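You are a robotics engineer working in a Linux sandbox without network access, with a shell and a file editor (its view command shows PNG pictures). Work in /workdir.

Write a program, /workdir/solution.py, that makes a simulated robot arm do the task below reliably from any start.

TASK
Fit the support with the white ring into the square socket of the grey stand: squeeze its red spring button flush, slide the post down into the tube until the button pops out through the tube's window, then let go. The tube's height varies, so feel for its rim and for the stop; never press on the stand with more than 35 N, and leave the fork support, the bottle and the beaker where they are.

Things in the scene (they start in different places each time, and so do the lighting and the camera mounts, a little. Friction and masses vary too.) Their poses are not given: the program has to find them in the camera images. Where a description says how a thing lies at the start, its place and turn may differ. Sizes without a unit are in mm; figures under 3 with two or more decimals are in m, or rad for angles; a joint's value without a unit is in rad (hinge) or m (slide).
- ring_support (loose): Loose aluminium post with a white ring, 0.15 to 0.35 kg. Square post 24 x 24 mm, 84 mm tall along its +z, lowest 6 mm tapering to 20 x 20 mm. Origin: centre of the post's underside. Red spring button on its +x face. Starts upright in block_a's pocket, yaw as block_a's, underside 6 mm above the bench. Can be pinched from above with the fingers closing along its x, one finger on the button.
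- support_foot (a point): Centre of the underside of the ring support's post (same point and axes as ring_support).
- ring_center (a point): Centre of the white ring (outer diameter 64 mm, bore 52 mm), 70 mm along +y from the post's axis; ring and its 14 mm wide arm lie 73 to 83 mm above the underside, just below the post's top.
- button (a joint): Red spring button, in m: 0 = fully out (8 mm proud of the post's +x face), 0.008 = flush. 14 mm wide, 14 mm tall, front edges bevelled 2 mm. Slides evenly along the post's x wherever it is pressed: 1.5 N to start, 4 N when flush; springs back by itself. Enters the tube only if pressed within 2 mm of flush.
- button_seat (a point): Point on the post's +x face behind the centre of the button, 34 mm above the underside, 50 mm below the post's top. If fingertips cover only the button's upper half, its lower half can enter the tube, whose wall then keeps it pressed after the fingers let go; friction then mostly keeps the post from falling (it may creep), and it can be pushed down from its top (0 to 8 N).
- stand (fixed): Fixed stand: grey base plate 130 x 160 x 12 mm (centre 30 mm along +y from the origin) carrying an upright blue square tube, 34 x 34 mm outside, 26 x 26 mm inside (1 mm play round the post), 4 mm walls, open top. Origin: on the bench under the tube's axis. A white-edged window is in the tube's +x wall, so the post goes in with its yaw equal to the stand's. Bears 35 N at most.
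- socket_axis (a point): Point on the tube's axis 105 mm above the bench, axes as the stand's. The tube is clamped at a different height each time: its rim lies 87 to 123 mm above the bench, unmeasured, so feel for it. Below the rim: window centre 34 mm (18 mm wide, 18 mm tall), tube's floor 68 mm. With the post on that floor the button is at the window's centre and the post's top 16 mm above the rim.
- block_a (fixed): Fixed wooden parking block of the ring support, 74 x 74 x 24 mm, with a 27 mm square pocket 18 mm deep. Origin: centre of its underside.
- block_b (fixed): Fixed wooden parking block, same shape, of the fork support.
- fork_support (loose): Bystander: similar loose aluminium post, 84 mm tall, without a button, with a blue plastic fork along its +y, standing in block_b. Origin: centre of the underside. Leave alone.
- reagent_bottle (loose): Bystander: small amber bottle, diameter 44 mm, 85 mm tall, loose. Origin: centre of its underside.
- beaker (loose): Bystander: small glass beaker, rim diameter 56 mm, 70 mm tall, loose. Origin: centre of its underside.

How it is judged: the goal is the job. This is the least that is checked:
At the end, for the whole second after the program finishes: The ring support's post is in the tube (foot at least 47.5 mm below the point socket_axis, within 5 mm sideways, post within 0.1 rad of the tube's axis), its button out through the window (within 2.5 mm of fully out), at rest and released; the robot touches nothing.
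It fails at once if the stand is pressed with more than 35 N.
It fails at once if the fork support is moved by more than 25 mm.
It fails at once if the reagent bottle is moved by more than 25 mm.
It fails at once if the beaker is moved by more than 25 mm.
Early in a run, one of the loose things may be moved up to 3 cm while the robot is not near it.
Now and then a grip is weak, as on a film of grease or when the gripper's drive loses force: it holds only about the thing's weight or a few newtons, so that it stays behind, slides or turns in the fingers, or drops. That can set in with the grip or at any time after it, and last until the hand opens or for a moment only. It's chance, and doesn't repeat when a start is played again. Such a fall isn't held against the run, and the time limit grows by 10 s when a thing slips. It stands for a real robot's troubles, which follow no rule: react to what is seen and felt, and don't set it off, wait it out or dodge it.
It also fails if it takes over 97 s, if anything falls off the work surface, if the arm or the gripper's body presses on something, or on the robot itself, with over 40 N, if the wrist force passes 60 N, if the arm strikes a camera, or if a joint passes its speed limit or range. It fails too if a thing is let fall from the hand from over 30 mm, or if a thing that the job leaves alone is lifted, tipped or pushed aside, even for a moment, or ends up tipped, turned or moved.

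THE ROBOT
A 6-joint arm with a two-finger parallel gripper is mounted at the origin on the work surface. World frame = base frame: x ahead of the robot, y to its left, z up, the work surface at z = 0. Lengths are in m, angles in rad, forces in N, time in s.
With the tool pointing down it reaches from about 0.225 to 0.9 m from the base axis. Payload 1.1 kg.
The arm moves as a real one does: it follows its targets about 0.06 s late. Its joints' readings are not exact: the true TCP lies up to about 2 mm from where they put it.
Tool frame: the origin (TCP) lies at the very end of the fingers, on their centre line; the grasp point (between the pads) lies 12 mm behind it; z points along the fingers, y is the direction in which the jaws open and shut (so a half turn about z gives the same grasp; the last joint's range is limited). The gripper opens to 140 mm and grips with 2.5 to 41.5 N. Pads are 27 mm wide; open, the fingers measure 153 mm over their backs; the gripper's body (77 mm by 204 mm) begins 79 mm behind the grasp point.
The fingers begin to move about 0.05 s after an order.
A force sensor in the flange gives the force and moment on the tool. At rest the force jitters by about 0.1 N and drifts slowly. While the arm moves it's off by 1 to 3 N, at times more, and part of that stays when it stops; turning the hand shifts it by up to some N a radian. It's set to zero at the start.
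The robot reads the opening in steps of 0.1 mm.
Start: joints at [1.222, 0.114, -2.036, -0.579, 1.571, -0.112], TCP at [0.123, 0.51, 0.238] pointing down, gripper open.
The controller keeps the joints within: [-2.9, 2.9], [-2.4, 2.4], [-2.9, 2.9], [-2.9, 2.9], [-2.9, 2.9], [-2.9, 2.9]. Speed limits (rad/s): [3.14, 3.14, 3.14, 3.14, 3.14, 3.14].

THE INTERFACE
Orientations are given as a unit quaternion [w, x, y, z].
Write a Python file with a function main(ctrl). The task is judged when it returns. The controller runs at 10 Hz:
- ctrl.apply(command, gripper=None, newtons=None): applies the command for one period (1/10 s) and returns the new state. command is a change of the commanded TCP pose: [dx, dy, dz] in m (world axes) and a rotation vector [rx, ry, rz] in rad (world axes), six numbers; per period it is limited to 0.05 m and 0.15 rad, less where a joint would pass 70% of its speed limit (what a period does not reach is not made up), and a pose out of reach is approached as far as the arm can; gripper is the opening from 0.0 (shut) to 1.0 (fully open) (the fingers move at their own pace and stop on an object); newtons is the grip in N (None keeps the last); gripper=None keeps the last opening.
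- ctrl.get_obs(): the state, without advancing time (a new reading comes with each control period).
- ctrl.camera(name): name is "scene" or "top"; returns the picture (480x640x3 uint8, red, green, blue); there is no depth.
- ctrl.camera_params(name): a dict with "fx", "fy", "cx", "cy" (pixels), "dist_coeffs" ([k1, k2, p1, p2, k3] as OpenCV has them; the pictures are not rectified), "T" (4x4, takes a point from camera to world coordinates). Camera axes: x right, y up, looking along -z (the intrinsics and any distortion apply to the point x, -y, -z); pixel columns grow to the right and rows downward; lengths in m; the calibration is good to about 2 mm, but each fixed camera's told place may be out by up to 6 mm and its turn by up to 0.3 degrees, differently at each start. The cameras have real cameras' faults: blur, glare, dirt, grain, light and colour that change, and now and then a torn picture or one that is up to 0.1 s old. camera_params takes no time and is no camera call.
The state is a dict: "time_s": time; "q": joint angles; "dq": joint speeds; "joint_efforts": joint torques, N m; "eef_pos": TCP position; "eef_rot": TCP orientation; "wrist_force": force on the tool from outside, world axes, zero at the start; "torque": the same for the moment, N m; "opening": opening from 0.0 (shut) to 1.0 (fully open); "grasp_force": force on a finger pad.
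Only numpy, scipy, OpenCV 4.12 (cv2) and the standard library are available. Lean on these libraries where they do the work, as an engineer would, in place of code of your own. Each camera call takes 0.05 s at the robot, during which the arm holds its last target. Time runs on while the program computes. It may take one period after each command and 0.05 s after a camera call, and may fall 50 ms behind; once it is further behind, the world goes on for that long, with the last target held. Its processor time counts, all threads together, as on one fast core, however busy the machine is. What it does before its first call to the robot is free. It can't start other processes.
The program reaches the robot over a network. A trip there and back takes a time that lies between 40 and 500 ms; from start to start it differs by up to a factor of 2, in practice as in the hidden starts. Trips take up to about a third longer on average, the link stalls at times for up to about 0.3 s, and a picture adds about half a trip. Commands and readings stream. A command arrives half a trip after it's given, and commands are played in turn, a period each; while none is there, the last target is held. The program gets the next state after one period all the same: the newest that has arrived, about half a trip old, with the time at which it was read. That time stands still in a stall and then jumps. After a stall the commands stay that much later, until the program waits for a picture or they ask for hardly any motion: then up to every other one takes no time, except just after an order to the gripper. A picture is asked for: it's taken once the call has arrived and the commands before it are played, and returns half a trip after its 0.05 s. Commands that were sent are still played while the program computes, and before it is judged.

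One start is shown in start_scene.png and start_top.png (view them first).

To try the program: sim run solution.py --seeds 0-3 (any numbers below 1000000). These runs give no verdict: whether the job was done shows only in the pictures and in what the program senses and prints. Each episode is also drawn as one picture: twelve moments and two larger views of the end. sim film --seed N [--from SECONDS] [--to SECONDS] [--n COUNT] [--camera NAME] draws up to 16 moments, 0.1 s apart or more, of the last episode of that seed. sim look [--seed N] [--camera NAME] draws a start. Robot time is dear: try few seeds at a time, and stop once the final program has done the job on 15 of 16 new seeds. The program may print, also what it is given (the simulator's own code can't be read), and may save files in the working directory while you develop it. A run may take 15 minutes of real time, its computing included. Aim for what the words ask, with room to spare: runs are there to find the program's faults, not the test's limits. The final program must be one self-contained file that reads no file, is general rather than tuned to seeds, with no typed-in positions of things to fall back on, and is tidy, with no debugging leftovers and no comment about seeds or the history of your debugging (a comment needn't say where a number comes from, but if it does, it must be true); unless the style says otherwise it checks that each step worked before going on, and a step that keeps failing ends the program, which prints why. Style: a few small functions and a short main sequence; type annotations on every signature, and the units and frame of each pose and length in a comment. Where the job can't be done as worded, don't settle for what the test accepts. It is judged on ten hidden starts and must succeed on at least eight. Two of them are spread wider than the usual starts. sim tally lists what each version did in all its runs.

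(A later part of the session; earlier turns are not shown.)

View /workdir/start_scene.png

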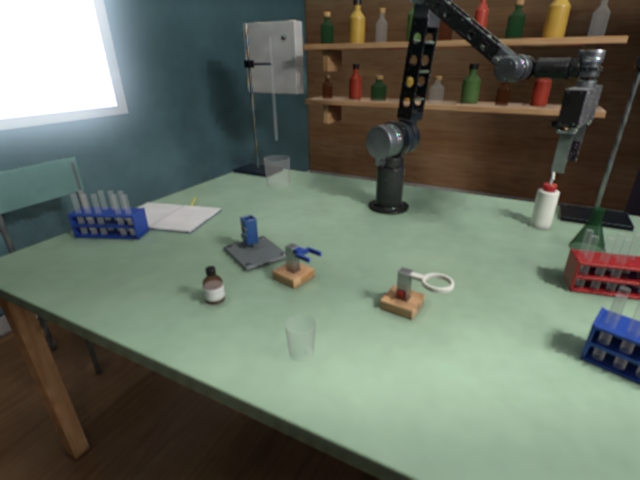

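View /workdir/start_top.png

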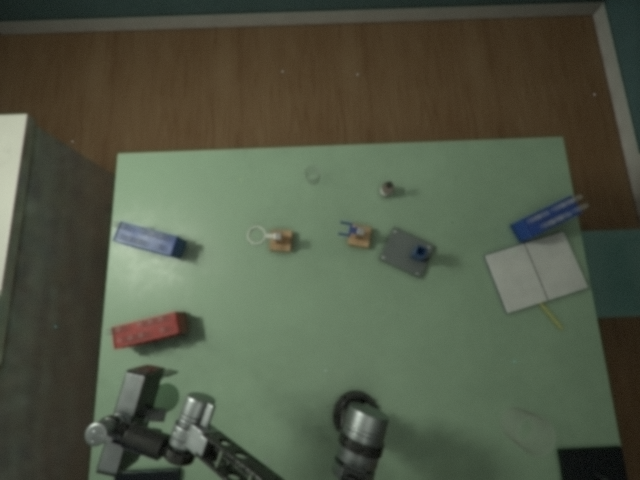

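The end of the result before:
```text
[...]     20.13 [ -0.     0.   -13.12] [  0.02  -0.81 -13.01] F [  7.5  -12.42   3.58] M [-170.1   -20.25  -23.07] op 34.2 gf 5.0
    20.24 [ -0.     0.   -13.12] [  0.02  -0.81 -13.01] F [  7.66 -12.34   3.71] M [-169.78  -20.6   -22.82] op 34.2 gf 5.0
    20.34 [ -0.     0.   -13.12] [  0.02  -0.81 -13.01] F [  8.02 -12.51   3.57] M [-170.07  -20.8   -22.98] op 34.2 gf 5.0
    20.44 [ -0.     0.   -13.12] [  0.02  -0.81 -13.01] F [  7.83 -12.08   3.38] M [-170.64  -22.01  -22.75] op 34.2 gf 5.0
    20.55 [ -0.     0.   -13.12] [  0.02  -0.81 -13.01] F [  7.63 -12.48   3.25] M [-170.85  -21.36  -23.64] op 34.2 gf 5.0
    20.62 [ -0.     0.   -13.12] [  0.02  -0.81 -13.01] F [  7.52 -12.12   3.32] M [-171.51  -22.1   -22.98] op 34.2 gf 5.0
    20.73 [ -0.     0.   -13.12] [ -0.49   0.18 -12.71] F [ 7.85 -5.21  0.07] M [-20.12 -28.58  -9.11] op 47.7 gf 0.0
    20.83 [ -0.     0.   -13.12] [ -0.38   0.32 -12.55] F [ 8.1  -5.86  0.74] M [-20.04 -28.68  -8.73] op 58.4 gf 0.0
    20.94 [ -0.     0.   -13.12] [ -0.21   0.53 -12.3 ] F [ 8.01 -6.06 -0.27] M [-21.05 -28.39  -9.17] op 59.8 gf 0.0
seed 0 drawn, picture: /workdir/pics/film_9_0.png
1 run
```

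```bash
cd /workdir; cat > part_vision.py <<'E'
"""Fit the ring support into the stand's tube.

Two cameras find the parts to a few mm; the fingers then feel the tube, which also corrects the cameras.
Unless a comment says otherwise: lengths in m, angles in rad, forces in N, poses in the world frame.
"""
from __future__ import annotations

from dataclasses import dataclass
from typing import Any, Callable

import cv2
import numpy as np
from scipy.optimize import least_squares
from scipy.spatial.transform import Rotation

Array = np.ndarray
Part = list[tuple[str, Array]]  # faces: (shade, four corners in m, anticlockwise seen from outside)
X, Y, Z = np.eye(3)

POST_WIDTH, POST_HEIGHT, TUBE_WIDTH = 0.024, 0.084, 0.034  # m
RIM_RANGE = (0.087, 0.123)  # m above the bench
POCKET_FLOOR = 0.006  # m above the bench
TUBE_DEPTH = 0.068  # m from the rim down to the tube's floor
BUTTON_BOTTOM = 0.027  # m above the post's underside
GRIP_HEIGHT = 0.0355  # m, fingertips above the post's underside: on the button's upper half
CLEAR_HEIGHT = 0.185  # m above the bench: a TCP height at which the held post clears everything


class StepFailed(Exception):
    """A step did not do what it should."""


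# ---------------------------------------------------------------- shapes (typed in mm, returned in m)

def turn(yaw: float) -> Array:
    """Matrix of a turn by yaw (rad) about z."""
    return Rotation.from_rotvec(yaw * Z).as_matrix()


def box(name: str, lo: tuple, hi: tuple) -> Part:
    """Four sides, top and bottom of the box between two corners (mm, the thing's frame)."""
    foot = [(lo[0], lo[1]), (hi[0], lo[1]), (hi[0], hi[1]), (lo[0], hi[1])]
    faces = [[(*a, lo[2]), (*b, lo[2]), (*b, hi[2]), (*a, hi[2])] for a, b in zip(foot, foot[1:] + foot[:1])]
    faces += [[(*a, hi[2]) for a in foot], [(*a, lo[2]) for a in foot[::-1]]]
    return [(f"{name}{i}", np.array(corners) / 1000) for i, corners in enumerate(faces)]


def ring() -> Part:
    """The white ring (m, the support's frame), in 16 segments."""
    sections = {"white6": (26, 83, 26, 73), "white7": (32, 73, 32, 83),  # mm: radius, height, radius, height
                "white5": (26, 73, 32, 73), "white4": (32, 83, 26, 83)}
    faces = []
    for name, (r0, z0, r1, z1) in sections.items():
        for i in range(16):
            corners = [(r * np.cos(k * np.pi / 8), 70 + r * np.sin(k * np.pi / 8), z)
                       for k, r, z in ((i, r0, z0), (i + 1, r0, z0), (i + 1, r1, z1), (i, r1, z1))]
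            faces.append((name + str(i // 4) * (r0 == r1), np.array(corners) / 1000))
    return faces


POST = [box("post", (-12, -12, 18), (12, 12, 84)), box("white", (-7, 12, 73), (7, 40, 83)), ring()]
BUTTON = box("button", (12, -7, 27), (20, 7, 41))


def placed(parts: list[Part], origin: Array, axes: Array) -> list[Part]:
    """Parts moved from their own frame to the given origin (m, world) and axes (3x3, world)."""
    return [[(name, corners @ axes.T + origin) for name, corners in part] for part in parts]


def stand_model(pose: Array) -> list[Part]:
    """The stand; pose is x, y, rim height (m) and yaw (rad), world."""
    h = pose[2] * 1000  # mm
    tube = (box("tube", (-17, -17, h - 72), (17, 17, h)) + box("mouth", (-13, -13, h), (13, 13, h))[4:5]
            + box("frame", (17, -12, h - 46), (17, 12, h - 22))[1:2]
            + box("window", (17, -9, h - 43), (17, 9, h - 25))[1:2])
    parts = [box("plate", (-65, -50, 0), (65, 110, 8)), tube, box("column", (-5, -32, 8), (5, -22, h - 30)),
             box("clamp", (-8, -40, h - 66), (8, -17, h - 52))]
    return placed(parts, pose[:3] * (1, 1, 0), turn(pose[3]))


def parked_model(pose: Array) -> list[Part]:
    """The ring support in its block; pose is x, y, z of its foot (m) and yaw (rad), world."""
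    return placed([box("block", (-37, -37, -6), (37, 37, 18)), BUTTON, *POST], pose[:3], turn(pose[3]))


# ---------------------------------------------------------------- seeing

@dataclass
class View:
    image: Array  # undistorted RGB
    K: Array  # intrinsics, pixels
    T: Array  # 4x4, camera to world, m
    blur: float  # of the lens, pixels

    def project(self, points: Array) -> Array:
        """Pixels of points (m, world)."""
        p = (points - self.T[:3, 3]) @ self.T[:3, :3] * (1, -1, -1) @ self.K.T
        return p[..., :2] / p[..., 2:]


def look(ctrl: Any, name: str, count: int = 3) -> View:
    """The median of a few pictures, which removes tears and some grain."""
    p = ctrl.camera_params(name)
    K = np.array([[p["fx"], 0, p["cx"]], [0, p["fy"], p["cy"]], [0, 0, 1]])
    frames = np.array([ctrl.camera(name) for _ in range(count)], np.float32)
    frames *= frames.mean((0, 1, 2)) / frames.mean((1, 2), keepdims=True)
    image = cv2.undistort(np.median(frames, 0), K, np.asarray(p["dist_coeffs"]))
    return View(image, K, np.array(p["T"]), {"top": 1.8, "scene": 1.1}[name])


CELL = 0.004  # m, of the plan views, which cover the arm's reach ahead of it (m, world)
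PLAN_X, PLAN_Y = np.arange(0.2, 0.92, CELL), np.arange(-0.6, 0.6, CELL)


def plan(view: View, z: float) -> tuple[Array, Array, Array]:
    """Redness and blueness against the bench, and brightness (all logarithmic), on the plane at height z (m)."""
    grid = np.stack(np.meshgrid(PLAN_X, PLAN_Y, [z], indexing="ij"), -1)[:, :, 0]
    flat = cv2.remap(cv2.GaussianBlur(view.image, (0, 0), 0.7), view.project(grid).astype(np.float32), None,
                     cv2.INTER_LINEAR, borderMode=cv2.BORDER_REPLICATE)
    r, g, b = cv2.split(np.log(flat + 4))
    return r - g - np.median(r - g), b - g - np.median(b - g), (r + g + b) / 3


def search(layers: list[tuple[Array, Callable, float]], z: float) -> Array:
    """The pose (x, y, z in m, yaw in rad, world) at which all layers stand out most from their surroundings.

    A layer is a plan view, the signed distance from its outline and its surround's width (mm, the thing's frame).
    """
    gx, gy = np.mgrid[-35:36, -35:36] * CELL * 1000
    best, pose = 0.0, None
    for yaw in np.arange(-np.pi, np.pi, np.pi / 16):
        score = 1.0
        for image, outline, surround in layers:
            d = outline(np.cos(yaw) * gx + np.sin(yaw) * gy, np.cos(yaw) * gy - np.sin(yaw) * gx)
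            inside, around = d < 0, (d > 3) & (d < surround)
            kernel = (inside / inside.sum() - around / around.sum()).astype(np.float32)
            score = score * np.maximum(cv2.filter2D(image, -1, kernel), 0)
        i, j = np.unravel_index(score.argmax(), score.shape)
        if score[i, j] > best:
            best, pose = score[i, j], np.array([PLAN_X[i], PLAN_Y[j], z, yaw])
    if best < 0.03:
        raise StepFailed("a part is not to be seen in the top camera")
    return pose


def spot_stand(top: View) -> Array:
    """Rough pose of the stand, as stand_model takes it: a grey plate with a blue tube."""
    grey = np.clip(plan(top, 0.01)[1] / 0.25, 0, 1)
    red, blue, _ = plan(top, 0.09)
    return search([(grey, lambda x, y: np.maximum(abs(x) - 65, abs(y - 30) - 80), 18),
                   (np.clip((blue - red) / 0.6, 0, 1), lambda x, y: np.maximum(abs(x), abs(y)) - 19, 30)],
                  np.mean(RIM_RANGE))


def spot_parked(top: View) -> Array:
    """Rough pose of the ring support, as parked_model takes it: a wooden block with a white ring beside it."""
    red, blue, _ = plan(top, 0.02)
    wood = np.clip((red - blue) / 0.5, 0, 1)
    red, blue, bright = plan(top, 0.086)
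    thin_white = cv2.morphologyEx(bright + (red + blue) / 2, cv2.MORPH_TOPHAT, np.ones((5, 5)))
    return search([(wood, lambda x, y: np.maximum(abs(x), abs(y)) - 37, 15),
                   (np.clip(thin_white * 4, 0, 1), lambda x, y: abs(np.hypot(x, y - 70) - 29) - 3.5, 10)],
                  POCKET_FLOOR)


def draw(view: View, parts: list[Part], shades: list[str], corner: Array, size: Array) -> Array:
    """Each shade's share of each pixel in a window (pixels). The first part lies behind all the others."""
    fine, eye = 5, view.T[:3, 3]
    far_first = sorted(parts[1:], key=lambda part: -np.linalg.norm((np.mean([c for _, c in part], (0, 1)) - eye)[:2]))
    names, corners = zip(*[face for part in parts[:1] + far_first for face in part])
    c = np.array(corners)
    facing = (np.cross(c[:, 2] - c[:, 0], c[:, 3] - c[:, 1]) * (eye - c[:, 0])).sum(1) > 0
    pixels = np.round(((view.project(c) - corner + 0.5) * fine - 0.5) * 16).astype(np.int32)
    canvas = np.zeros(size[::-1] * fine, np.uint8)
    for i in np.flatnonzero(facing):
        cv2.fillConvexPoly(canvas, pixels[i], shades.index(names[i]), cv2.LINE_8, 4)
    rows, cols = np.ogrid[:canvas.shape[0], :canvas.shape[1]]
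    slots = (rows // fine * size[0] + cols // fine) * len(shades) + canvas
    counts = np.bincount(slots.ravel(), minlength=size.prod() * len(shades))
    return counts.reshape(size[1], size[0], -1).astype(np.float32) / fine**2


def band(image: Array, fine: float, coarse: float) -> Array:
    """The image blurred by `fine` pixels, less what is broader than `coarse` pixels, such as shadows."""
    soft = cv2.GaussianBlur(image, (0, 0), fine)
    return soft - cv2.GaussianBlur(soft, (0, 0), coarse)


def fit(view: View, model: Callable[[Array], list[Part]], pose: Array, steps: tuple) -> Array:
    """Refine a model's pose until its drawing, each shade in the colour that fits best, matches the picture.

    steps holds a small change (m or rad) for each entry of the pose; 0 keeps that entry fixed.
    """
    faces = [face for part in model(pose) for face in part]
    shades = ["background"] + sorted({name for name, _ in faces})
    stuff = np.array([name.rstrip("0123456789") for name in shades])
    alike = stuff[:, None] == stuff
    prior = 1.01 * np.eye(len(shades)) - alike / alike.sum(1)  # faces of one stuff have about one colour
    pixels = view.project(np.vstack([c for _, c in faces]))
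    corner = np.maximum(pixels.min(0).astype(int) - 12, 0)
    size = np.minimum(pixels.max(0).astype(int) + 13, view.image.shape[1::-1]) - corner
    crop = view.image[corner[1]:corner[1] + size[1], corner[0]:corner[0] + size[0]]
    crop = crop / np.median(np.vstack([crop[0], crop[-1], crop[:, 0], crop[:, -1]]), 0)
    channels = [(crop.sum(2), 1.5, 0.1), (crop @ (1, -2, 1), 6, 1), (crop @ (1, 0, -1), 6, 1)]
    nudges = np.diag(steps)[np.nonzero(steps)]
    for smooth in [3.0] * 4 + [1.5] * 4 + [0.6] * 7:
        share = draw(view, model(pose), shades, corner, size)
        changes = [draw(view, model(pose + d), shades, corner, size) - share for d in nudges]
        blur = np.hypot(view.blur, smooth)
        near = cv2.dilate(np.uint8(cv2.GaussianBlur(share[..., 0], (0, 0), blur) < 0.9), None) > 0
        rows = []
        for image, broad, stiffness in channels:
            A, seen = band(share, blur, broad + smooth)[near], band(image, smooth, broad + smooth)[near]
            weight = np.ones(len(seen))
            for _ in range(3):
                solve = np.linalg.solve(A.T * weight @ A + stiffness * prior, A.T * weight)
                colours = solve @ seen
                error = seen - A @ colours
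                variance = np.median(error**2) + 1e-9
                weight = 1 / (1 + error**2 / (6 * variance))
            J = np.stack([band(change @ colours, blur, broad + smooth)[near] for change in changes], 1)
            rows.append(np.c_[J - 0.7 * A @ (solve @ J), error] * np.sqrt(weight / variance)[:, None])
        system = np.vstack(rows)
        pose = pose + np.clip(1.3 * np.linalg.lstsq(system[:, :-1], system[:, -1])[0], -6, 6) @ nudges
    return pose


@dataclass
class Sighting:
    """Where one camera, going by its told calibration, has the two things (x, y, z in m, yaw in rad, world)."""
    view: View
    stand: Array
    parked: Array


def survey(ctrl: Any) -> list[Sighting]:
    """Find the stand and the parked support in the top and the scene camera."""
    top, scene = look(ctrl, "top"), look(ctrl, "scene")
    stand, parked = spot_stand(top), spot_parked(top)
    sightings = []
    for view in (top, scene):
        stand = fit(view, stand_model, np.r_[stand[:2], np.mean(RIM_RANGE), stand[3]], (0.001, 0.001, 0.001, 0.015))
        parked = fit(view, parked_model, parked, (0.001, 0.001, 0, 0.015))
        sightings.append(Sighting(view, stand, parked))
    return sightings


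def reconcile(sightings: list[Sighting], felt: Array | None = None) -> Sighting:
    """The likeliest true poses, with the corrected scene camera, given the cameras' calibration errors.

    felt is the centre of the tube's rim (m, world), once the fingers have found it.
    """
    def landmarks(rim: Array, foot: Array) -> Array:
        return np.array([rim[:3], (*rim[:2], 0.008), (*foot[:2], 0.05)])

    def corrected(view: View, error: Array) -> View:  # error: shift and turn, in standard deviations
        T = view.T.copy()
        T[:3, 3] += 0.0035 * error[:3]
        T[:3, :3] = Rotation.from_rotvec(0.003 * error[3:]).as_matrix() @ T[:3, :3]
        return View(view.image, view.K, T, view.blur)

    def residuals(v: Array) -> Array:  # v: rim's x, y, z and foot's x, y (m), then both cameras' errors
        misses = [corrected(s.view, error).project(landmarks(v[:3], v[3:5]))
                  - s.view.project(landmarks(s.stand, s.parked)) for s, error in zip(sightings, v[5:].reshape(2, 6))]
        return np.r_[np.ravel(misses) / 0.3, v[5:], [] if felt is None else (v[:3] - felt) / 0.0007]

    top, scene = sightings
    v = least_squares(residuals, np.r_[scene.stand[:3], top.parked[:2], np.zeros(12)], x_scale="jac").x
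    return Sighting(corrected(scene.view, v[11:]), np.r_[v[:3], (top.stand[3] + scene.stand[3]) / 2],
                    np.r_[v[3:5], POCKET_FLOOR, (top.parked[3] + scene.parked[3]) / 2])
E
cat > part_arm.py <<'E'


# ---------------------------------------------------------------- moving and feeling

def pointing_down(yaw: float) -> Rotation:
    """Tool orientation (world) with the fingers down and closing along the x axis of a thing with this yaw (rad)."""
    return Rotation.from_matrix(turn(yaw) @ np.array([Y, X, -Z]))


class Arm:
    """Keeps track of the commanded TCP pose (m, world) and of the newest state."""

    def __init__(self, ctrl: Any) -> None:
        self.ctrl = ctrl
        start = ctrl.get_obs()["time_s"]
        ctrl.camera("top")
        self.state = ctrl.get_obs()
        self.lag = float(np.clip(self.state["time_s"] - start + 0.2, 0.35, 0.8))  # s from a command to its echo
        self.target = self.position.copy()
        self.rotation = Rotation.from_quat(self.state["eef_rot"], scalar_first=True)

    @property
    def position(self) -> Array:
        """The TCP as read (m, world)."""
        return self.state["eef_pos"]

    @property
    def gap(self) -> float:
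        """Between the fingers, m."""
        return self.state["opening"] * 0.14

    def step(self, shift: Array = 0 * Z, twist: Array = 0 * Z, gap: float | None = None,
             newtons: float | None = None) -> None:
        """One period: shift (m) and twist (rotation vector, rad) in world axes, finger gap in m."""
        self.state = self.ctrl.apply(np.r_[shift, twist], None if gap is None else gap / 0.14, newtons)
        self.target = self.target + shift
        self.rotation = Rotation.from_rotvec(twist) * self.rotation

    def settle(self) -> Array:
        """Wait until the commands given have shown and arm and fingers rest; returns the wrist force (N, world)."""
        until, forces = self.state["time_s"] + self.lag, []
        for _ in range(30):
            before = self.state
            self.step()
            forces.append(self.state["wrist_force"])
            if (self.state["time_s"] > max(until, before["time_s"])
                    and np.linalg.norm(self.position - before["eef_pos"]) < 0.0003
                    and abs(self.state["opening"] - before["opening"]) < 0.003):
                break
        return np.mean(forces[-2:], 0)

    def move(self, goal: Array, rotation: Rotation | None = None, speed: float = 0.25,
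             gap: float | None = None) -> None:
        """Send a smooth straight move to goal (m, world) at a mean speed (m/s), without waiting for its end."""
        shift = goal - self.target
        twist = 0 * Z if rotation is None else (rotation * self.rotation.inv()).as_rotvec()
        seconds = max(np.linalg.norm(shift) / speed, np.linalg.norm(twist) / 0.9, 2.2 * np.linalg.norm(shift) ** 0.5)
        u = np.linspace(0, 1, int(10 * seconds) + 2)
        for share in np.diff(3 * u**2 - 2 * u**3):
            self.step(share * shift, share * twist, gap)
            gap = None

    def reach(self, goal: Array, rotation: Rotation | None = None, speed: float = 0.25,
              gap: float | None = None) -> Array:
        """Move to goal (m, world) in free space and trim what is left; returns the force at rest (N, world)."""
        self.move(goal, rotation, speed, gap)
        force = self.settle()
        miss = goal - self.position
        if np.linalg.norm(miss) > 0.005:
            raise StepFailed(f"the arm stopped {1000 * np.linalg.norm(miss):.0f} mm from its goal")
        self.step(miss)
        return force

    def fingers(self, gap: float, newtons: float | None = None) -> Array:
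        """Open or close to gap (m) and wait; returns the wrist force (N, world)."""
        self.step(gap=gap, newtons=newtons)
        self.step()
        return self.settle()

    def feel_down(self, lowest: float, rest: Array, limit: float, lead: float = 0.004, give: float = 0.0) -> bool:
        """Lower the TCP to the height `lowest` (m); True if a force of `limit` (N) above `rest` stopped it first.

        The command never leads the newest reading by more than `lead` (m). The arm yields 1 mm to about 5 N,
        so that bounds the force whatever the link's delay. `give` (m per N and period) yields to side forces.
        """
        for _ in range(200):
            force = self.state["wrist_force"] - rest
            if force[2] > limit:
                return True
            if self.position[2] < lowest:
                return False
            side = force * (1, 1, 0)
            side *= max(0.0, 1 - 2.0 / (np.linalg.norm(side) + 1e-9))  # the first 2 N may be the sensor's
            self.step(give * side - Z * np.clip(lead - (self.position[2] - self.target[2]), 0, lead / 3))
        return True

    def ease(self) -> float:
        """Take the load off a contact below; returns the TCP's height at that contact (m)."""
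        height = self.position[2]
        self.step(Z * (height - self.target[2] - 0.0005))
        return height


# ---------------------------------------------------------------- the job

def pinch(arm: Arm, axis: Array, width: float) -> Array:
    """Close lightly on a fixed thing `width` (m) across and centre the hand on it along axis; returns the TCP (m)."""
    rest = arm.settle()
    pull = arm.fingers(0.0, 7.0) - rest
    for _ in range(4):
        spare = (arm.gap - width) / 2  # m: the finger that is not touching has twice this to go
        if not -0.001 < spare < 0.012:
            break
        if spare < 0.0004:
            return arm.position.copy()
        arm.move(arm.target + axis * ((arm.position - arm.target) @ axis + np.sign(pull @ axis) * spare))
        pull = arm.settle() - rest
    raise StepFailed(f"the fingers closed to {1000 * arm.gap:.1f} mm on a thing of {1000 * width:.0f} mm")


def feel_tube(arm: Arm, stand: Array) -> Array:
    """Centre of the tube's rim (m, world), by pinching the tube both ways and touching its rim."""
    centre, yaw = stand[:3].copy(), stand[3]
    arm.move(np.r_[centre[:2], CLEAR_HEIGHT], pointing_down(yaw - np.pi / 2), speed=0.35, gap=0.064)
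    for heading in (yaw - np.pi / 2, yaw):
        axis = turn(heading) @ X
        arm.move(centre + 0.012 * Z, pointing_down(heading))
        arm.move(centre - 0.012 * Z)
        centre += axis * ((pinch(arm, axis, TUBE_WIDTH) - centre) @ axis)
        arm.step(gap=0.064)
        arm.step()
        arm.move(centre + 0.010 * Z)
    rest = arm.reach(centre + 0.007 * Z, gap=0.024)
    if not arm.feel_down(centre[2] - 0.01, rest, 4.0, lead=0.003):
        raise StepFailed("the tube's rim was not felt")
    centre[2] = arm.ease()
    return centre


def pick(arm: Arm, parked: Array) -> None:
    hand = pointing_down(parked[3])
    arm.move(np.r_[arm.target[:2], 0.15])
    arm.move(np.r_[parked[:2], 0.15], hand, gap=0.062)
    arm.reach(parked[:3] + GRIP_HEIGHT * Z)
    axis = turn(parked[3]) @ X
    p = pinch(arm, axis, POST_WIDTH)
    print('pinch', (p - parked[:3]) @ turn(parked[3]) * 1000, arm.gap)
    arm.step(axis * ((p - arm.target) @ axis))
    arm.fingers(0.0, 40.0)
    arm.move(arm.target + 0.025 * Z, speed=0.04)
    arm.move(np.r_[arm.target[:2], CLEAR_HEIGHT], speed=0.15)


def main(ctrl: Any) -> None:
    sightings = survey(ctrl)
    arm = Arm(ctrl)
    seen = reconcile(sightings)
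    rim = feel_tube(arm, seen.stand)
    print('t', arm.state['time_s'], 'lag', arm.lag, 'felt-seen', (rim - seen.stand[:3]) @ turn(seen.stand[3]) * 1000, rim, [s.stand for s in sightings], [s.parked for s in sightings])
    seen = reconcile(sightings, rim)
    pick(arm, seen.parked)
    print('picked', arm.state['time_s'])
    hand = pointing_down(seen.stand[3])
    arm.move(np.r_[rim[:2], CLEAR_HEIGHT], hand, speed=0.2)
    rest = arm.reach(rim + (GRIP_HEIGHT + 0.008) * Z)
    look(ctrl, "scene", 1)
    print('hover', arm.state['time_s'], arm.gap)
    hit = arm.feel_down(rim[2] - 0.003, rest, 10.0, give=0.00003)
    print('in', arm.state['time_s'], hit, (arm.position - rim) @ turn(seen.stand[3]) * 1000, (arm.state['wrist_force'] - rest) @ turn(seen.stand[3]))
    z = arm.ease()
    if abs(z - rim[2]) > 0.002:
        look(ctrl, "scene", 1)
        return
    arm.fingers(0.045)
    arm.move(rim + 0.058 * Z)
    rest = arm.reach(rim + 0.056 * Z, gap=0.0)
    look(ctrl, "scene", 1)
    hit = arm.feel_down(rim[2] + 0.012, rest, 13.0, lead=0.005)
    print('pushed', arm.state['time_s'], hit, (arm.ease() - rim[2]) * 1000)
    arm.reach(rim + 0.08 * Z)
    look(ctrl, "scene", 1)
E
cat > part_dbg.py <<'E'


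import pickle, os
_main = main
class _Rec:
    def __init__(s, c): s.c = c; s.log = []; s.pics = []; s.par = {n: c.camera_params(n) for n in ('top', 'scene')}
    def apply(s, cmd, g=None, n=None):
        o = s.c.apply(cmd, g, n); s.log.append((np.array(cmd), g, n, o)); return o
    def get_obs(s): return s.c.get_obs()
    def camera_params(s, n): return s.c.camera_params(n)
    def camera(s, n):
        im = s.c.camera(n); s.pics.append((n, im, s.c.get_obs())); return im
def main(ctrl):
    np.set_printoptions(precision=3, suppress=True, linewidth=200)
    r = _Rec(ctrl); o0 = ctrl.get_obs()
    name = 'runs/r%04d.pkl' % (int(abs(r.par['top']['T'][0, 3]) * 1e7) % 10000)
    print(name)
    try: _main(r)
    finally: pickle.dump(dict(log=r.log, pics=r.pics, par=r.par, o0=o0), open(name, 'wb'))
E
mkdir -p runs; cat part_vision.py part_arm.py part_dbg.py > dev.py; sim run dev.py --seeds 1-4
```

```text
seed 1: stopped at 12.22 s: the program stopped with an error, or used up its computing time (12.22 s, 2.43 s of it while the program computed)
  peaks (forces smoothed over 0.04 s; joint_speed as a share of its limit): {'wrist_N': 18.22, 'joint_speed': 0.37}
  printed:
    Traceback (most recent call last):
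      File "/workdir/dev.py", line 469, in main
        try: _main(r)
             ~~~~~^^^
      File "/workdir/dev.py", line 428, in main
        rim = feel_tube(arm, seen.stand)
      File "/workdir/dev.py", line 399, in feel_tube
        centre += axis * ((pinch(arm, axis, TUBE_WIDTH) - centre) @ axis)
                           ~~~~~^^^^^^^^^^^^^^^^^^^^^^^
      File "/workdir/dev.py", line 388, in pinch
        raise StepFailed(f"the fingers closed to {1000 * arm.gap:.1f} mm on a thing of {1000 * width:.0f} mm")
    program.StepFailed: the fingers closed to 39.2 mm on a thing of 34 mm
    runs/r2780.pkl
seed 2: stopped at 17.47 s: the program stopped with an error, or used up its computing time (17.47 s, 2.28 s of it while the program computed)
  peaks (forces smoothed over 0.04 s; joint_speed as a share of its limit): {'wrist_N': 23.83, 'joint_speed': 0.42}
  printed:
    Traceback (most recent call last):
      File "/workdir/dev.py", line 469, in main
        try: _main(r)
             ~~~~~^^^
      File "/workdir/dev.py", line 428, in main
        rim = feel_tube(arm, seen.stand)
      File "/workdir/dev.py", line 399, in feel_tube
        centre += axis * ((pinch(arm, axis, TUBE_WIDTH) - centre) @ axis)
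                           ~~~~~^^^^^^^^^^^^^^^^^^^^^^^
      File "/workdir/dev.py", line 388, in pinch
        raise StepFailed(f"the fingers closed to {1000 * arm.gap:.1f} mm on a thing of {1000 * width:.0f} mm")
    program.StepFailed: the fingers closed to 40.4 mm on a thing of 34 mm
    runs/r7074.pkl
seed 3: ran (45.82 s, 2.31 s of it while the program computed)
  peaks (forces smoothed over 0.04 s; joint_speed as a share of its limit): {'wrist_N': 27.3, 'joint_speed': 0.42}
  printed:
    runs/r7371.pkl
    t 17.7083 lag 0.5917000000000001 felt-seen [-2.139  0.523  1.192] [ 0.56  -0.094  0.112] [array([ 0.562, -0.096,  0.115,  0.032]), array([ 0.561, -0.093,  0.11 ,  0.03 ])] [array([ 0.58 ,  0.155,  0.006, -0.255]), array([ 0.582,  0.158,  0.006, -0.246])]
    pinch [ 0.676 -0.089 35.66 ] 0.024001718705242054
    picked 24.9917
    hover 27.7167 0.023861357777141223
    in 34.8917 True [ 0.557 -0.205 -0.053] [-12.077   5.06   21.52 ]
    pushed 42.5167 True 16.12371604099151
seed 4: ran (58.15 s, 2.32 s of it while the program computed)
  peaks (forces smoothed over 0.04 s; joint_speed as a share of its limit): {'wrist_N': 22.8, 'joint_speed': 0.42}
  printed:
    runs/r3341.pkl
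    t 22.9667 lag 0.8 felt-seen [ 3.857  0.017 -0.802] [ 0.621 -0.3    0.095] [array([ 0.615, -0.297,  0.096, -0.427]), array([ 0.619, -0.301,  0.096, -0.411])] [array([ 0.691, -0.014,  0.006, -0.217]), array([ 0.692, -0.016,  0.006, -0.186])]
    pinch [ 1.033 -0.243 36.096] 0.024001718705242054
    picked 31.0333
    hover 34.3083 0.023861357777141223
    in 44.1 True [ 0.183 -0.097 -0.045] [-10.244   1.097  12.78 ]
    pushed 54.3167 True 16.05920024021061
seed 1 drawn, picture: /workdir/pics/film_13_1.png
seed 2 drawn, picture: /workdir/pics/film_13_2.png
seed 3 drawn, picture: /workdir/pics/film_13_3.png
seed 4 drawn, picture: /workdir/pics/film_13_4.png
4 run
```

```bash
cd /workdir; cat > lg.py <<'E'
import pickle,sys,numpy as np
from scipy.spatial.transform import Rotation as R
np.set_printoptions(precision=1,suppress=True,linewidth=200,floatmode='fixed')
d=pickle.load(open(f'runs/r{sys.argv[1]}.pkl','rb'));a,b=map(float,sys.argv[2:4]);ev=int(sys.argv[4]) if len(sys.argv)>4 else 1
p=d['o0']['eef_pos'].copy();r=R.from_quat(d['o0']['eef_rot'],scalar_first=True);O=None
for i,(c,g,n,o) in enumerate(d['log']):
    p=p+c[:3];r=R.from_rotvec(c[3:])*r
    if a<=o['time_s']<=b and (i%ev==0 or g is not None):
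        if O is None:O=p*(1,1,0);M=r.as_matrix()[:,[1,0,2]]*(1,1,-1)
        e=(R.from_quat(o['eef_rot'],scalar_first=True)*r.inv()).as_rotvec()@M*1000
        print(f"{o['time_s']:.2f}",(p-O)@M*1000,(o['eef_pos']-O)@M*1000,'e',e,'F',o['wrist_force']@M,'M',o['torque']@M*100,f"{o['opening']*140:.1f} {o['grasp_force']:.1f}",'' if g is None else (round(g*140),n))
E
python3 lg.py 2780 8 13; echo;  python3 lg.py 7371 27 43 2
```

View /workdir/pics/film_13_3.png

```text
8.03 [ -0.0  -0.0 109.2] [ -7.3  -2.4 112.1] e [0.2 0.7 0.0] F [-1.9 -3.7 -0.4] M [-2.9  0.6 -0.2] 64.0 0.0 
8.09 [ -0.0  -0.0 109.2] [ -7.4  -2.6 109.3] e [-0.5  1.1  0.0] F [-1.4 -3.8  0.2] M [-1.3 -0.8  1.5] 64.0 0.0 
8.22 [ -0.0  -0.0 109.2] [ -7.3  -2.4 109.3] e [0.2 0.7 0.0] F [-1.3 -3.7  0.7] M [-1.1 -0.6  1.1] 64.0 0.0 
8.32 [ -0.0  -0.0 109.2] [ -7.3  -2.3 109.7] e [0.8 0.4 0.0] F [-1.1 -4.1  0.3] M [-1.3 -0.1 -0.9] 64.0 0.0 
8.40 [ -0.0  -0.0 109.2] [ -7.2  -2.3 109.9] e [1.2 0.2 0.0] F [-1.1 -3.5  0.6] M [-0.3 -1.7  1.2] 64.0 0.0 
8.51 [ -0.0  -0.0 109.2] [ -7.2  -2.2 110.1] e [1.5 0.1 0.0] F [-1.1 -4.0  0.6] M [-0.3 -0.6 -0.5] 64.0 0.0 (0, 7.0)
8.62 [ -0.0  -0.0 109.2] [ -7.2  -2.2 110.1] e [1.6 0.0 0.0] F [-0.8 -3.7  0.5] M [-0.7 -0.3  0.3] 64.0 0.0 
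8.72 [ -0.0  -0.0 109.2] [ -7.2  -2.2 110.2] e [1.7 0.0 0.0] F [-1.5 -4.1  0.2] M [-2.0 -1.4  0.6] 62.5 0.0 
8.79 [ -0.0  -0.0 109.2] [ -4.4  -2.5 110.7] e [-0.2 -8.3 -1.5] F [ 12.4  -0.1 -10.4] M [  57.7 -261.8   -2.0] 53.3 7.0 
8.93 [ -0.0  -0.0 109.2] [ -3.2  -2.6 110.9] e [ 0.3 -8.6 -3.4] F [12.5  0.0 -9.9] M [  82.5 -261.6    0.7] 51.1 7.0 
9.02 [ -0.0  -0.0 109.2] [ -3.1  -2.6 110.9] e [ 0.4 -8.7 -3.6] F [ 12.6   0.6 -10.2] M [  85.4 -261.6    2.0] 50.8 7.0 
9.12 [ -0.0  -0.0 109.2] [ -3.0  -2.6 110.9] e [ 0.4 -8.6 -3.6] F [ 12.7   0.7 -10.2] M [  87.5 -260.8    1.3] 50.7 7.0 
9.20 [ -0.0  -0.0 109.2] [ -3.0  -2.6 110.9] e [ 0.4 -8.6 -3.6] F [ 12.5   0.7 -10.5] M [  88.9 -260.8    2.8] 50.7 7.0 
9.32 [  2.6  -0.0 109.2] [ -3.0  -2.6 110.9] e [ 0.4 -8.6 -3.6] F [ 12.4   0.6 -10.4] M [  88.1 -260.9    2.4] 50.7 7.0 
9.40 [  5.3  -0.0 109.2] [ -3.0  -2.6 110.9] e [ 0.4 -8.6 -3.6] F [ 12.7   0.8 -10.4] M [  87.8 -261.1    1.9] 50.7 7.0 
9.53 [  5.3  -0.0 109.2] [ -2.4  -2.6 110.9] e [ 0.5 -8.7 -3.9] F [ 12.0   0.3 -10.7] M [  83.9 -256.8    1.4] 49.5 7.0 
9.59 [  5.3  -0.0 109.2] [ -0.6  -2.6 110.9] e [ 0.9 -9.0 -4.2] F [12.0 -0.0 -9.9] M [  66.1 -262.3   -0.4] 45.9 7.0 
9.72 [  5.3  -0.0 109.2] [  2.6  -2.6 110.9] e [ 1.2 -9.4 -5.2] F [ 13.2   0.3 -10.0] M [  66.4 -268.9   -0.1] 39.4 7.0 
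9.82 [  5.3  -0.0 109.2] [  2.7  -2.6 110.9] e [ 1.2 -9.4 -5.2] F [12.3 -0.3 -9.8] M [  67.4 -266.9   -2.6] 39.2 7.0 
9.92 [  5.3  -0.0 109.2] [  2.7  -2.6 110.9] e [ 1.2 -9.4 -5.2] F [12.6 -0.4 -9.8] M [  67.7 -266.9   -2.0] 39.2 7.0 
10.02 [  5.3  -0.0 109.2] [  2.7  -2.6 110.9] e [ 1.2 -9.4 -5.2] F [ 12.2  -0.2 -10.0] M [  65.8 -266.8   -2.5] 39.2 7.0 
10.12 [  5.3  -0.0 109.2] [  2.7  -2.6 110.9] e [ 1.2 -9.4 -5.2] F [ 12.4  -0.3 -10.1] M [  66.1 -267.1   -0.6] 39.2 7.0 
10.22 [  5.3  -0.0 109.2] [  2.7  -2.6 110.9] e [ 1.2 -9.4 -5.2] F [12.4 -0.2 -9.8] M [  66.8 -267.3   -2.9] 39.2 7.0 
10.32 [  5.3  -0.0 109.2] [  2.7  -2.6 110.9] e [ 1.2 -9.4 -5.2] F [12.5 -0.2 -9.6] M [  67.2 -267.7   -1.3] 39.2 7.0 
10.42 [  5.3  -0.0 109.2] [  2.7  -2.6 110.9] e [ 1.2 -9.4 -5.2] F [12.1  0.1 -9.9] M [  66.0 -267.4   -2.1] 39.2 7.0 
10.49 [  5.3  -0.0 109.2] [  2.7  -2.6 110.9] e [ 1.2 -9.4 -5.2] F [12.3 -0.5 -9.9] M [  66.3 -267.0   -2.3] 39.2 7.0 
10.62 [  5.3  -0.0 109.2] [  2.7  -2.6 110.9] e [ 1.2 -9.4 -5.2] F [12.2  0.2 -9.7] M [  66.8 -268.2   -1.2] 39.2 7.0 
10.72 [  5.3  -0.0 109.2] [  2.7  -2.6 110.9] e [ 1.2 -9.4 -5.2] F [12.3 -0.4 -9.8] M [  66.8 -267.3   -1.6] 39.2 7.0 
10.82 [  5.3  -0.0 109.2] [  2.7  -2.6 110.9] e [ 1.2 -9.4 -5.2] F [12.3 -0.4 -9.9] M [  66.1 -266.6   -1.6] 39.2 7.0 
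10.91 [  5.3  -0.0 109.2] [  2.7  -2.6 110.9] e [ 1.2 -9.4 -5.2] F [12.5  0.0 -9.8] M [  66.6 -268.2   -2.1] 39.2 7.0 
11.01 [  5.3  -0.0 109.2] [  2.7  -2.6 110.9] e [ 1.2 -9.4 -5.2] F [12.5 -0.4 -9.9] M [  67.2 -267.0   -1.4] 39.2 7.0 
11.12 [  5.3  -0.0 109.2] [  2.7  -2.6 110.9] e [ 1.2 -9.4 -5.2] F [12.5 -0.2 -9.7] M [  67.5 -267.2   -0.9] 39.2 7.0 
11.22 [  5.3  -0.0 109.2] [  2.7  -2.6 110.9] e [ 1.2 -9.4 -5.2] F [12.4  0.1 -9.3] M [  66.8 -267.3   -2.3] 39.2 7.0 
11.32 [  5.3  -0.0 109.2] [  2.7  -2.6 110.9] e [ 1.2 -9.4 -5.2] F [12.5 -0.0 -9.5] M [  66.5 -267.2   -2.5] 39.2 7.0 
11.41 [  5.3  -0.0 109.2] [  2.7  -2.6 110.9] e [ 1.2 -9.4 -5.2] F [ 12.6  -0.0 -10.1] M [  67.4 -267.1   -2.2] 39.2 7.0 
11.52 [  5.3  -0.0 109.2] [  2.7  -2.6 110.9] e [ 1.2 -9.4 -5.2] F [12.6 -0.0 -9.5] M [  67.1 -268.0   -2.1] 39.2 7.0 
11.59 [  5.3  -0.0 109.2] [  2.7  -2.6 110.9] e [ 1.2 -9.4 -5.2] F [12.8 -0.3 -9.7] M [  66.6 -266.9   -2.3] 39.2 7.0 
11.69 [  5.3  -0.0 109.2] [  2.7  -2.6 110.9] e [ 1.2 -9.4 -5.2] F [12.5 -0.2 -9.8] M [  65.1 -268.1   -2.1] 39.2 7.0 
11.82 [  5.3  -0.0 109.2] [  2.7  -2.6 110.9] e [ 1.2 -9.4 -5.2] F [12.7 -0.2 -9.9] M [  66.1 -267.1   -2.2] 39.2 7.0 
11.92 [  5.3  -0.0 109.2] [  2.7  -2.6 110.9] e [ 1.2 -9.4 -5.2] F [12.3 -0.5 -9.8] M [  66.3 -267.6   -1.9] 39.2 7.0 
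12.02 [  5.3  -0.0 109.2] [  2.7  -2.6 110.9] e [ 1.2 -9.4 -5.2] F [12.5 -0.1 -9.6] M [  67.3 -267.1   -1.6] 39.2 7.0 
12.10 [  5.3  -0.0 109.2] [  2.7  -2.6 110.9] e [ 1.2 -9.4 -5.2] F [12.4 -0.1 -9.9] M [  67.4 -267.1   -1.3] 39.2 7.0 

27.01 [ -0.0  -0.0 155.8] [ -1.8   2.5 158.0] e [ 3.2  3.8 -0.4] F [-0.5 -0.0 -3.8] M [-0.6  2.5  0.4] 23.9 40.0 
27.21 [ -0.0  -0.0 155.8] [ -1.6   2.4 155.1] e [ 3.0  2.6 -0.3] F [-0.3 -0.7 -3.0] M [-2.7 -0.8 -0.3] 23.9 40.0 
27.43 [ -0.0  -0.0 155.8] [ -1.4   2.5 156.1] e [ 2.4  0.9 -0.1] F [-0.7 -0.9 -3.4] M [-2.2  1.8  0.4] 23.9 40.0 
27.60 [ -0.0  -0.0 155.8] [ -1.0   2.5 156.5] e [2.2 0.1 0.1] F [-0.9 -0.7 -3.8] M [-3.3  2.2  0.3] 23.9 40.0 
28.27 [  1.0  -2.5 153.7] [  0.6   0.5 156.6] e [ 1.9 -1.5  1.2] F [-0.9 -0.4 -3.1] M [-1.4  0.6  0.7] 23.9 40.0 
28.47 [  1.0  -2.5 152.4] [  0.5   0.1 156.3] e [ 2.0 -1.1  0.4] F [-0.6  0.0 -3.3] M [-2.5  1.7  0.7] 23.9 40.0 
28.68 [  1.0  -2.5 151.5] [  0.7  -0.2 154.0] e [ 2.0 -1.2  0.0] F [-0.3 -0.0 -3.3] M [-0.7  1.0 -0.7] 23.9 40.0 
28.87 [  1.0  -2.5 149.3] [  0.3  -0.1 153.3] e [ 2.2 -0.6 -0.0] F [-0.3  0.4 -3.1] M [-1.5  0.4  1.2] 23.9 40.0 
29.07 [  1.0  -2.5 148.7] [  0.3  -0.1 151.6] e [ 2.1 -0.8 -0.0] F [-0.0 -0.4 -2.6] M [-1.9 -0.3  0.2] 23.9 40.0 
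29.27 [  1.0  -2.5 146.3] [  0.0  -0.0 149.9] e [ 2.3  0.2 -0.0] F [-0.5 -0.1 -2.9] M [-1.2  1.0  1.0] 23.9 40.0 
29.48 [  1.0  -2.5 145.8] [  0.3  -0.1 148.7] e [ 2.1 -0.7 -0.0] F [-0.1  0.5 -2.5] M [-1.7  1.1  0.2] 23.9 40.0 
29.68 [  1.0  -2.5 143.4] [ -0.0  -0.0 146.5] e [ 2.3  0.4 -0.0] F [ 0.3  0.2 -2.3] M [-1.3  1.2 -0.8] 23.9 40.0 
29.88 [  1.0  -2.5 142.5] [  0.3  -0.1 145.9] e [ 1.9 -0.9 -0.0] F [ 0.5  0.0 -2.1] M [-1.0  0.3  0.1] 23.9 40.0 
30.08 [  1.0  -2.5 140.6] [  0.1  -0.1 143.4] e [ 2.2  0.1 -0.0] F [-0.1  0.2 -2.5] M [-0.7  0.5 -0.1] 23.9 40.0 
30.27 [  1.0  -2.5 139.1] [  0.3  -0.1 143.1] e [ 2.0 -0.6 -0.0] F [-0.1 -0.8 -2.3] M [-1.4  0.3 -0.4] 23.9 40.0 
30.48 [  1.0  -2.5 138.2] [  0.1  -0.1 140.6] e [ 2.1 -0.2 -0.0] F [-0.2 -1.0 -3.2] M [-1.5  0.3  0.4] 23.9 40.0 
30.68 [  1.0  -2.5 135.7] [  0.0  -0.0 139.7] e [ 2.2  0.1 -0.0] F [-0.6 -0.1 -3.2] M [-1.0  2.3  1.3] 23.9 40.0 
30.87 [  1.0  -2.5 135.7] [  0.3  -0.1 138.5] e [ 1.9 -0.8 -0.0] F [-0.4 -0.0 -2.7] M [-1.5  1.4 -0.0] 23.9 40.0 
31.09 [  1.0  -2.5 133.1] [ -0.0  -0.0 136.2] e [ 2.3  0.4 -0.0] F [-0.2  0.0 -2.5] M [-0.8 -0.0  1.1] 23.9 40.0 
31.26 [  1.0  -2.5 132.2] [  0.2  -0.1 136.3] e [ 2.0 -0.5 -0.0] F [-0.5  0.1 -3.0] M [-1.3  1.2  0.5] 23.9 40.0 
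31.48 [  1.0  -2.5 131.1] [  0.1  -0.1 133.4] e [ 2.2 -0.0 -0.0] F [-0.2  0.3 -3.2] M [-1.3  1.6 -0.3] 23.9 40.0 
31.68 [  1.0  -2.5 128.8] [  0.0  -0.0 132.9] e [ 2.2  0.2 -0.0] F [-0.2  0.3 -2.9] M [-0.9  0.8 -0.2] 23.9 40.0 
31.88 [  1.0  -2.5 128.7] [  0.3  -0.1 131.5] e [ 1.9 -0.8 -0.0] F [-0.4  0.1 -2.8] M [-1.0  0.9  0.5] 23.9 40.0 
32.07 [  1.0  -2.5 126.1] [  0.0  -0.0 129.5] e [ 2.3  0.3 -0.0] F [ 0.3  0.8 -3.2] M [-0.8  1.1  0.1] 23.9 40.0 
32.28 [  1.0  -2.5 125.4] [  0.4  -0.1 129.3] e [ 1.8 -1.1 -0.0] F [-0.4  0.5 -3.0] M [-1.4  1.2  1.3] 23.9 40.0 
32.48 [  1.0  -2.5 123.9] [  0.0  -0.0 126.4] e [ 2.2  0.2 -0.0] F [-0.6 -0.5 -3.3] M [-2.1  2.8  1.2] 23.9 40.0 
32.66 [  1.0  -2.5 122.1] [  0.1  -0.1 126.1] e [ 2.2  0.1 -0.0] F [-0.9 -0.6 -2.9] M [-2.4  1.0  0.1] 23.9 40.0 
32.88 [  1.0  -2.5 121.8] [  0.3  -0.1 124.4] e [ 2.0 -0.6 -0.0] F [-0.4 -0.3 -2.6] M [-1.7  0.6  1.0] 23.9 40.0 
33.08 [  1.0  -2.5 119.2] [  0.0  -0.0 122.7] e [ 2.2  0.3 -0.0] F [-0.2  0.6 -2.5] M [ 0.3  0.2 -0.2] 23.9 40.0 
33.28 [  1.0  -2.5 118.7] [  0.4  -0.2 122.4] e [ 1.8 -1.2 -0.0] F [ 0.2  0.5 -2.4] M [-0.1 -0.4  0.1] 23.9 40.0 
33.48 [  1.0  -2.5 117.1] [ -0.0  -0.0 119.5] e [ 2.3  0.4 -0.0] F [-1.2 -0.4 -3.3] M [-2.2  2.3  0.6] 23.9 40.0 
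33.68 [  1.0  -2.5 115.3] [  0.1  -0.1 119.4] e [ 2.1 -0.2 -0.0] F [-0.7 -0.1 -3.4] M [-1.3  1.7  0.4] 23.9 40.0 
33.88 [  1.0  -2.5 115.1] [  0.2  -0.1 117.3] e [ 2.0 -0.5 -0.0] F [-0.6  0.3 -3.0] M [-1.2  1.4  1.2] 23.9 40.0 
34.08 [  1.0  -2.5 112.4] [  0.0  -0.0 116.0] e [ 2.2  0.2 -0.0] F [-0.2 -0.2 -3.0] M [-1.3 -0.3  0.3] 23.9 40.0 
34.28 [  1.0  -2.5 111.9] [  0.4  -0.2 115.6] e [ 1.8 -1.2 -0.0] F [-0.3  0.2 -2.9] M [-1.0 -0.1  1.0] 23.9 40.0 
34.48 [  1.0  -2.5 110.3] [ -0.0  -0.0 112.8] e [ 2.3  0.4 -0.0] F [-0.4  0.8 -3.3] M [-1.3  0.8  0.4] 23.9 40.0 
34.66 [  1.0  -2.5 108.6] [  0.1  -0.1 112.6] e [ 2.2 -0.0 -0.0] F [ 0.1  0.2 -3.3] M [-1.1  1.3 -0.6] 23.9 40.0 
34.89 [  1.0  -2.5 108.5] [  0.6  -0.2 112.2] e [ 1.2 -2.9 -0.0] F [-13.1   4.5  17.6] M [ 80.8 312.6  -6.2] 23.9 43.8 
35.08 [  1.0  -2.5 111.7] [  0.6  -0.2 112.2] e [ 0.8 -4.0 -0.0] F [-16.0   4.7  20.7] M [ 97.8 374.2  -7.6] 23.9 44.1 (45, None)
35.27 [  1.0  -2.5 111.7] [  0.4  -0.2 112.3] e [ 1.1 -3.4 -0.0] F [-3.1  0.9  1.9] M [17.0 70.6 -1.4] 23.9 41.2 
35.48 [  1.0  -2.5 111.7] [  0.2  -0.1 112.5] e [ 1.9 -1.3  0.1] F [-0.5 -0.3 -0.2] M [-0.5  1.4 -0.5] 42.2 0.0 
35.68 [  1.0  -2.5 111.7] [  0.2  -0.1 112.5] e [ 2.1 -0.6  0.1] F [-0.2 -0.0 -0.2] M [ 0.6  1.8 -0.9] 44.9 0.0 
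35.88 [  1.0  -2.3 116.1] [  0.2  -0.1 112.5] e [ 2.2 -0.3  0.1] F [-0.1 -0.0 -0.3] M [-0.4  0.5 -1.0] 45.1 0.0 
36.08 [  0.5  -1.2 141.0] [  0.1  -0.0 112.5] e [ 2.2 -0.2  0.1] F [-0.1 -0.5 -0.4] M [-0.8  1.5  0.3] 45.1 0.0 
36.28 [  0.1  -0.2 165.9] [ -1.0   0.3 121.0] e [3.5 3.9 0.0] F [-0.5  0.2 -1.0] M [-0.7  2.0 -0.8] 45.1 0.0 
36.47 [ -0.0  -0.0 168.3] [ -0.5   0.4 147.7] e [ 2.0 -0.9 -1.2] F [-0.9 -1.5 -1.0] M [-1.5  1.1  1.3] 45.1 0.0 (0, None)
36.68 [ -0.0  -0.0 168.3] [ -0.1   1.2 171.6] e [ 0.8 -4.8 -1.2] F [-0.5  0.4  0.0] M [-1.5 -0.2 -0.0] 45.1 0.0 
36.88 [ -0.0  -0.0 168.3] [ -0.7   2.0 169.8] e [ 2.2 -0.4 -0.5] F [-0.3 -0.6 -0.7] M [-0.7  0.1  0.2] 19.5 0.0 
37.08 [ -0.0  -0.0 168.3] [ -0.8   2.3 169.2] e [ 2.3  0.0 -0.1] F [-0.4  0.1 -0.2] M [-1.4  1.3  0.8] 0.4 0.0 
37.28 [  0.8  -2.4 167.4] [ -0.9   2.4 169.1] e [2.3 0.0 0.0] F [-0.1 -0.1 -0.6] M [-0.7  0.2 -0.1] 0.4 0.0 
37.92 [  0.8  -2.4 164.1] [ -0.2   0.5 167.8] e [2.5 0.8 0.6] F [-0.5  0.0 -1.0] M [-0.7  1.0  0.4] 0.4 0.0 
38.13 [  0.8  -2.4 162.7] [  0.7  -0.1 167.7] e [ 1.5 -2.3  0.1] F [-0.4 -0.3 -0.7] M [-2.1  1.0  0.0] 0.4 0.0 
38.33 [  0.8  -2.4 161.2] [  0.4  -0.1 164.2] e [ 1.8 -1.1 -0.0] F [-0.1 -0.3 -1.0] M [-1.7  0.6 -0.1] 0.4 0.0 
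38.52 [  0.8  -2.4 158.6] [  0.1  -0.0 163.6] e [ 2.1 -0.4 -0.0] F [ 0.2 -0.7 -0.4] M [-1.4  1.2  0.6] 0.4 0.0 
38.73 [  0.8  -2.4 157.9] [  0.1  -0.0 161.2] e [ 2.0 -0.7 -0.0] F [ 0.5 -0.2 -1.0] M [-0.7 -0.8 -0.7] 0.4 0.0 
38.93 [  0.8  -2.4 154.6] [ -0.2   0.0 159.1] e [ 2.3  0.3 -0.0] F [-1.0 -0.3 -0.6] M [-1.1  0.5  0.2] 0.4 0.0 
39.12 [  0.8  -2.4 154.1] [  0.1  -0.1 158.0] e [ 1.9 -1.0 -0.0] F [0.4 0.2 0.0] M [-0.8  0.3 -0.8] 0.4 0.0 
39.33 [  0.8  -2.4 151.3] [ -0.2   0.1 154.8] e [ 2.4  0.5 -0.0] F [-0.1  0.1 -0.2] M [-0.0  0.8  0.2] 0.4 0.0 
39.53 [  0.8  -2.4 149.7] [  0.1  -0.1 154.5] e [ 1.9 -0.9 -0.0] F [-0.6  0.4  0.3] M [0.8 1.2 0.7] 0.4 0.0 
39.70 [  0.8  -2.4 147.9] [ -0.1   0.0 151.6] e [ 2.1 -0.3 -0.0] F [-0.5 -0.1  0.1] M [-1.2  1.7  0.7] 0.4 0.0 
39.91 [  0.8  -2.4 145.2] [ -0.1   0.0 150.3] e [ 2.2  0.2 -0.0] F [-1.1 -0.1 -0.1] M [-1.5  1.4  0.5] 0.4 0.0 
40.13 [  0.8  -2.4 144.7] [ -0.0  -0.0 147.9] e [ 2.1 -0.3 -0.0] F [-0.6 -0.7 -1.0] M [-0.7  0.3 -0.4] 0.4 0.0 
40.33 [  0.8  -2.4 141.5] [ -0.2   0.1 145.7] e [ 2.4  0.5 -0.0] F [-0.8  0.2 -1.1] M [-1.3  1.8  1.5] 0.4 0.0 
40.52 [  0.8  -2.4 140.7] [  0.2  -0.1 145.0] e [ 1.8 -1.2 -0.0] F [-0.9 -0.5 -0.4] M [-0.6  1.1  0.3] 0.4 0.0 
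40.73 [  0.8  -2.4 138.4] [ -0.2   0.0 141.5] e [ 2.3  0.3 -0.0] F [-1.0 -0.2 -0.5] M [-0.2  1.9  1.3] 0.4 0.0 
40.93 [  0.8  -2.4 136.3] [  0.1  -0.0 141.3] e [ 2.0 -0.7 -0.0] F [-1.2  0.4  0.0] M [-0.5  2.4  1.5] 0.4 0.0 
41.10 [  0.8  -2.4 135.2] [ -0.0  -0.0 138.7] e [ 2.0 -0.5 -0.0] F [-0.7 -0.1 -0.2] M [-0.6  2.1  1.8] 0.4 0.0 
41.33 [  0.8  -2.4 132.0] [ -0.2   0.0 136.8] e [ 2.3  0.3 -0.0] F [-0.3 -0.1 -1.0] M [-0.6  1.4  0.1] 0.4 0.0 
41.52 [  0.8  -2.4 131.8] [  0.1  -0.0 135.4] e [ 1.9 -0.9 -0.0] F [-1.1  0.4 -0.9] M [-1.3  2.0 -0.2] 0.4 0.0 
41.73 [  0.8  -2.4 128.8] [ -0.3   0.1 132.4] e [ 2.4  0.6 -0.0] F [-0.8 -0.4 -0.5] M [-1.3  2.0  1.4] 0.4 0.0 
41.93 [  0.8  -2.4 127.3] [  0.2  -0.1 132.1] e [ 1.9 -1.1 -0.0] F [-1.1 -0.4  0.4] M [-0.5  1.3  0.1] 0.4 0.0 
42.14 [  0.8  -2.4 125.4] [ -0.1   0.0 128.4] e [ 2.2  0.0 -0.0] F [-0.3 -0.9 -1.0] M [-2.7  0.0  0.1] 0.4 0.0 
42.33 [  0.8  -2.4 123.3] [  0.2  -0.1 128.3] e [ 1.8 -1.1 -0.0] F [-1.1 -0.5  1.5] M [ 1.4 14.7 -0.0] 0.4 1.3 
42.52 [  0.8  -2.4 123.3] [  2.2  -0.7 128.4] e [-0.3 -8.0 -0.0] F [-8.0  1.9 17.4] M [ 52.6 165.2  -1.4] 0.4 9.0 
42.70 [  0.8  -2.2 132.7] [  2.3  -0.7 128.4] e [-0.7 -8.9 -0.0] F [-11.6   3.4  21.6] M [ 69.7 249.3  -2.9] 0.4 10.9 
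42.94 [  0.4  -1.2 160.1] [  0.6  -0.2 128.4] e [ 1.2 -3.1 -0.0] F [-1.1  0.3 -0.2] M [0.7 5.1 0.5] 0.4 0.2
```

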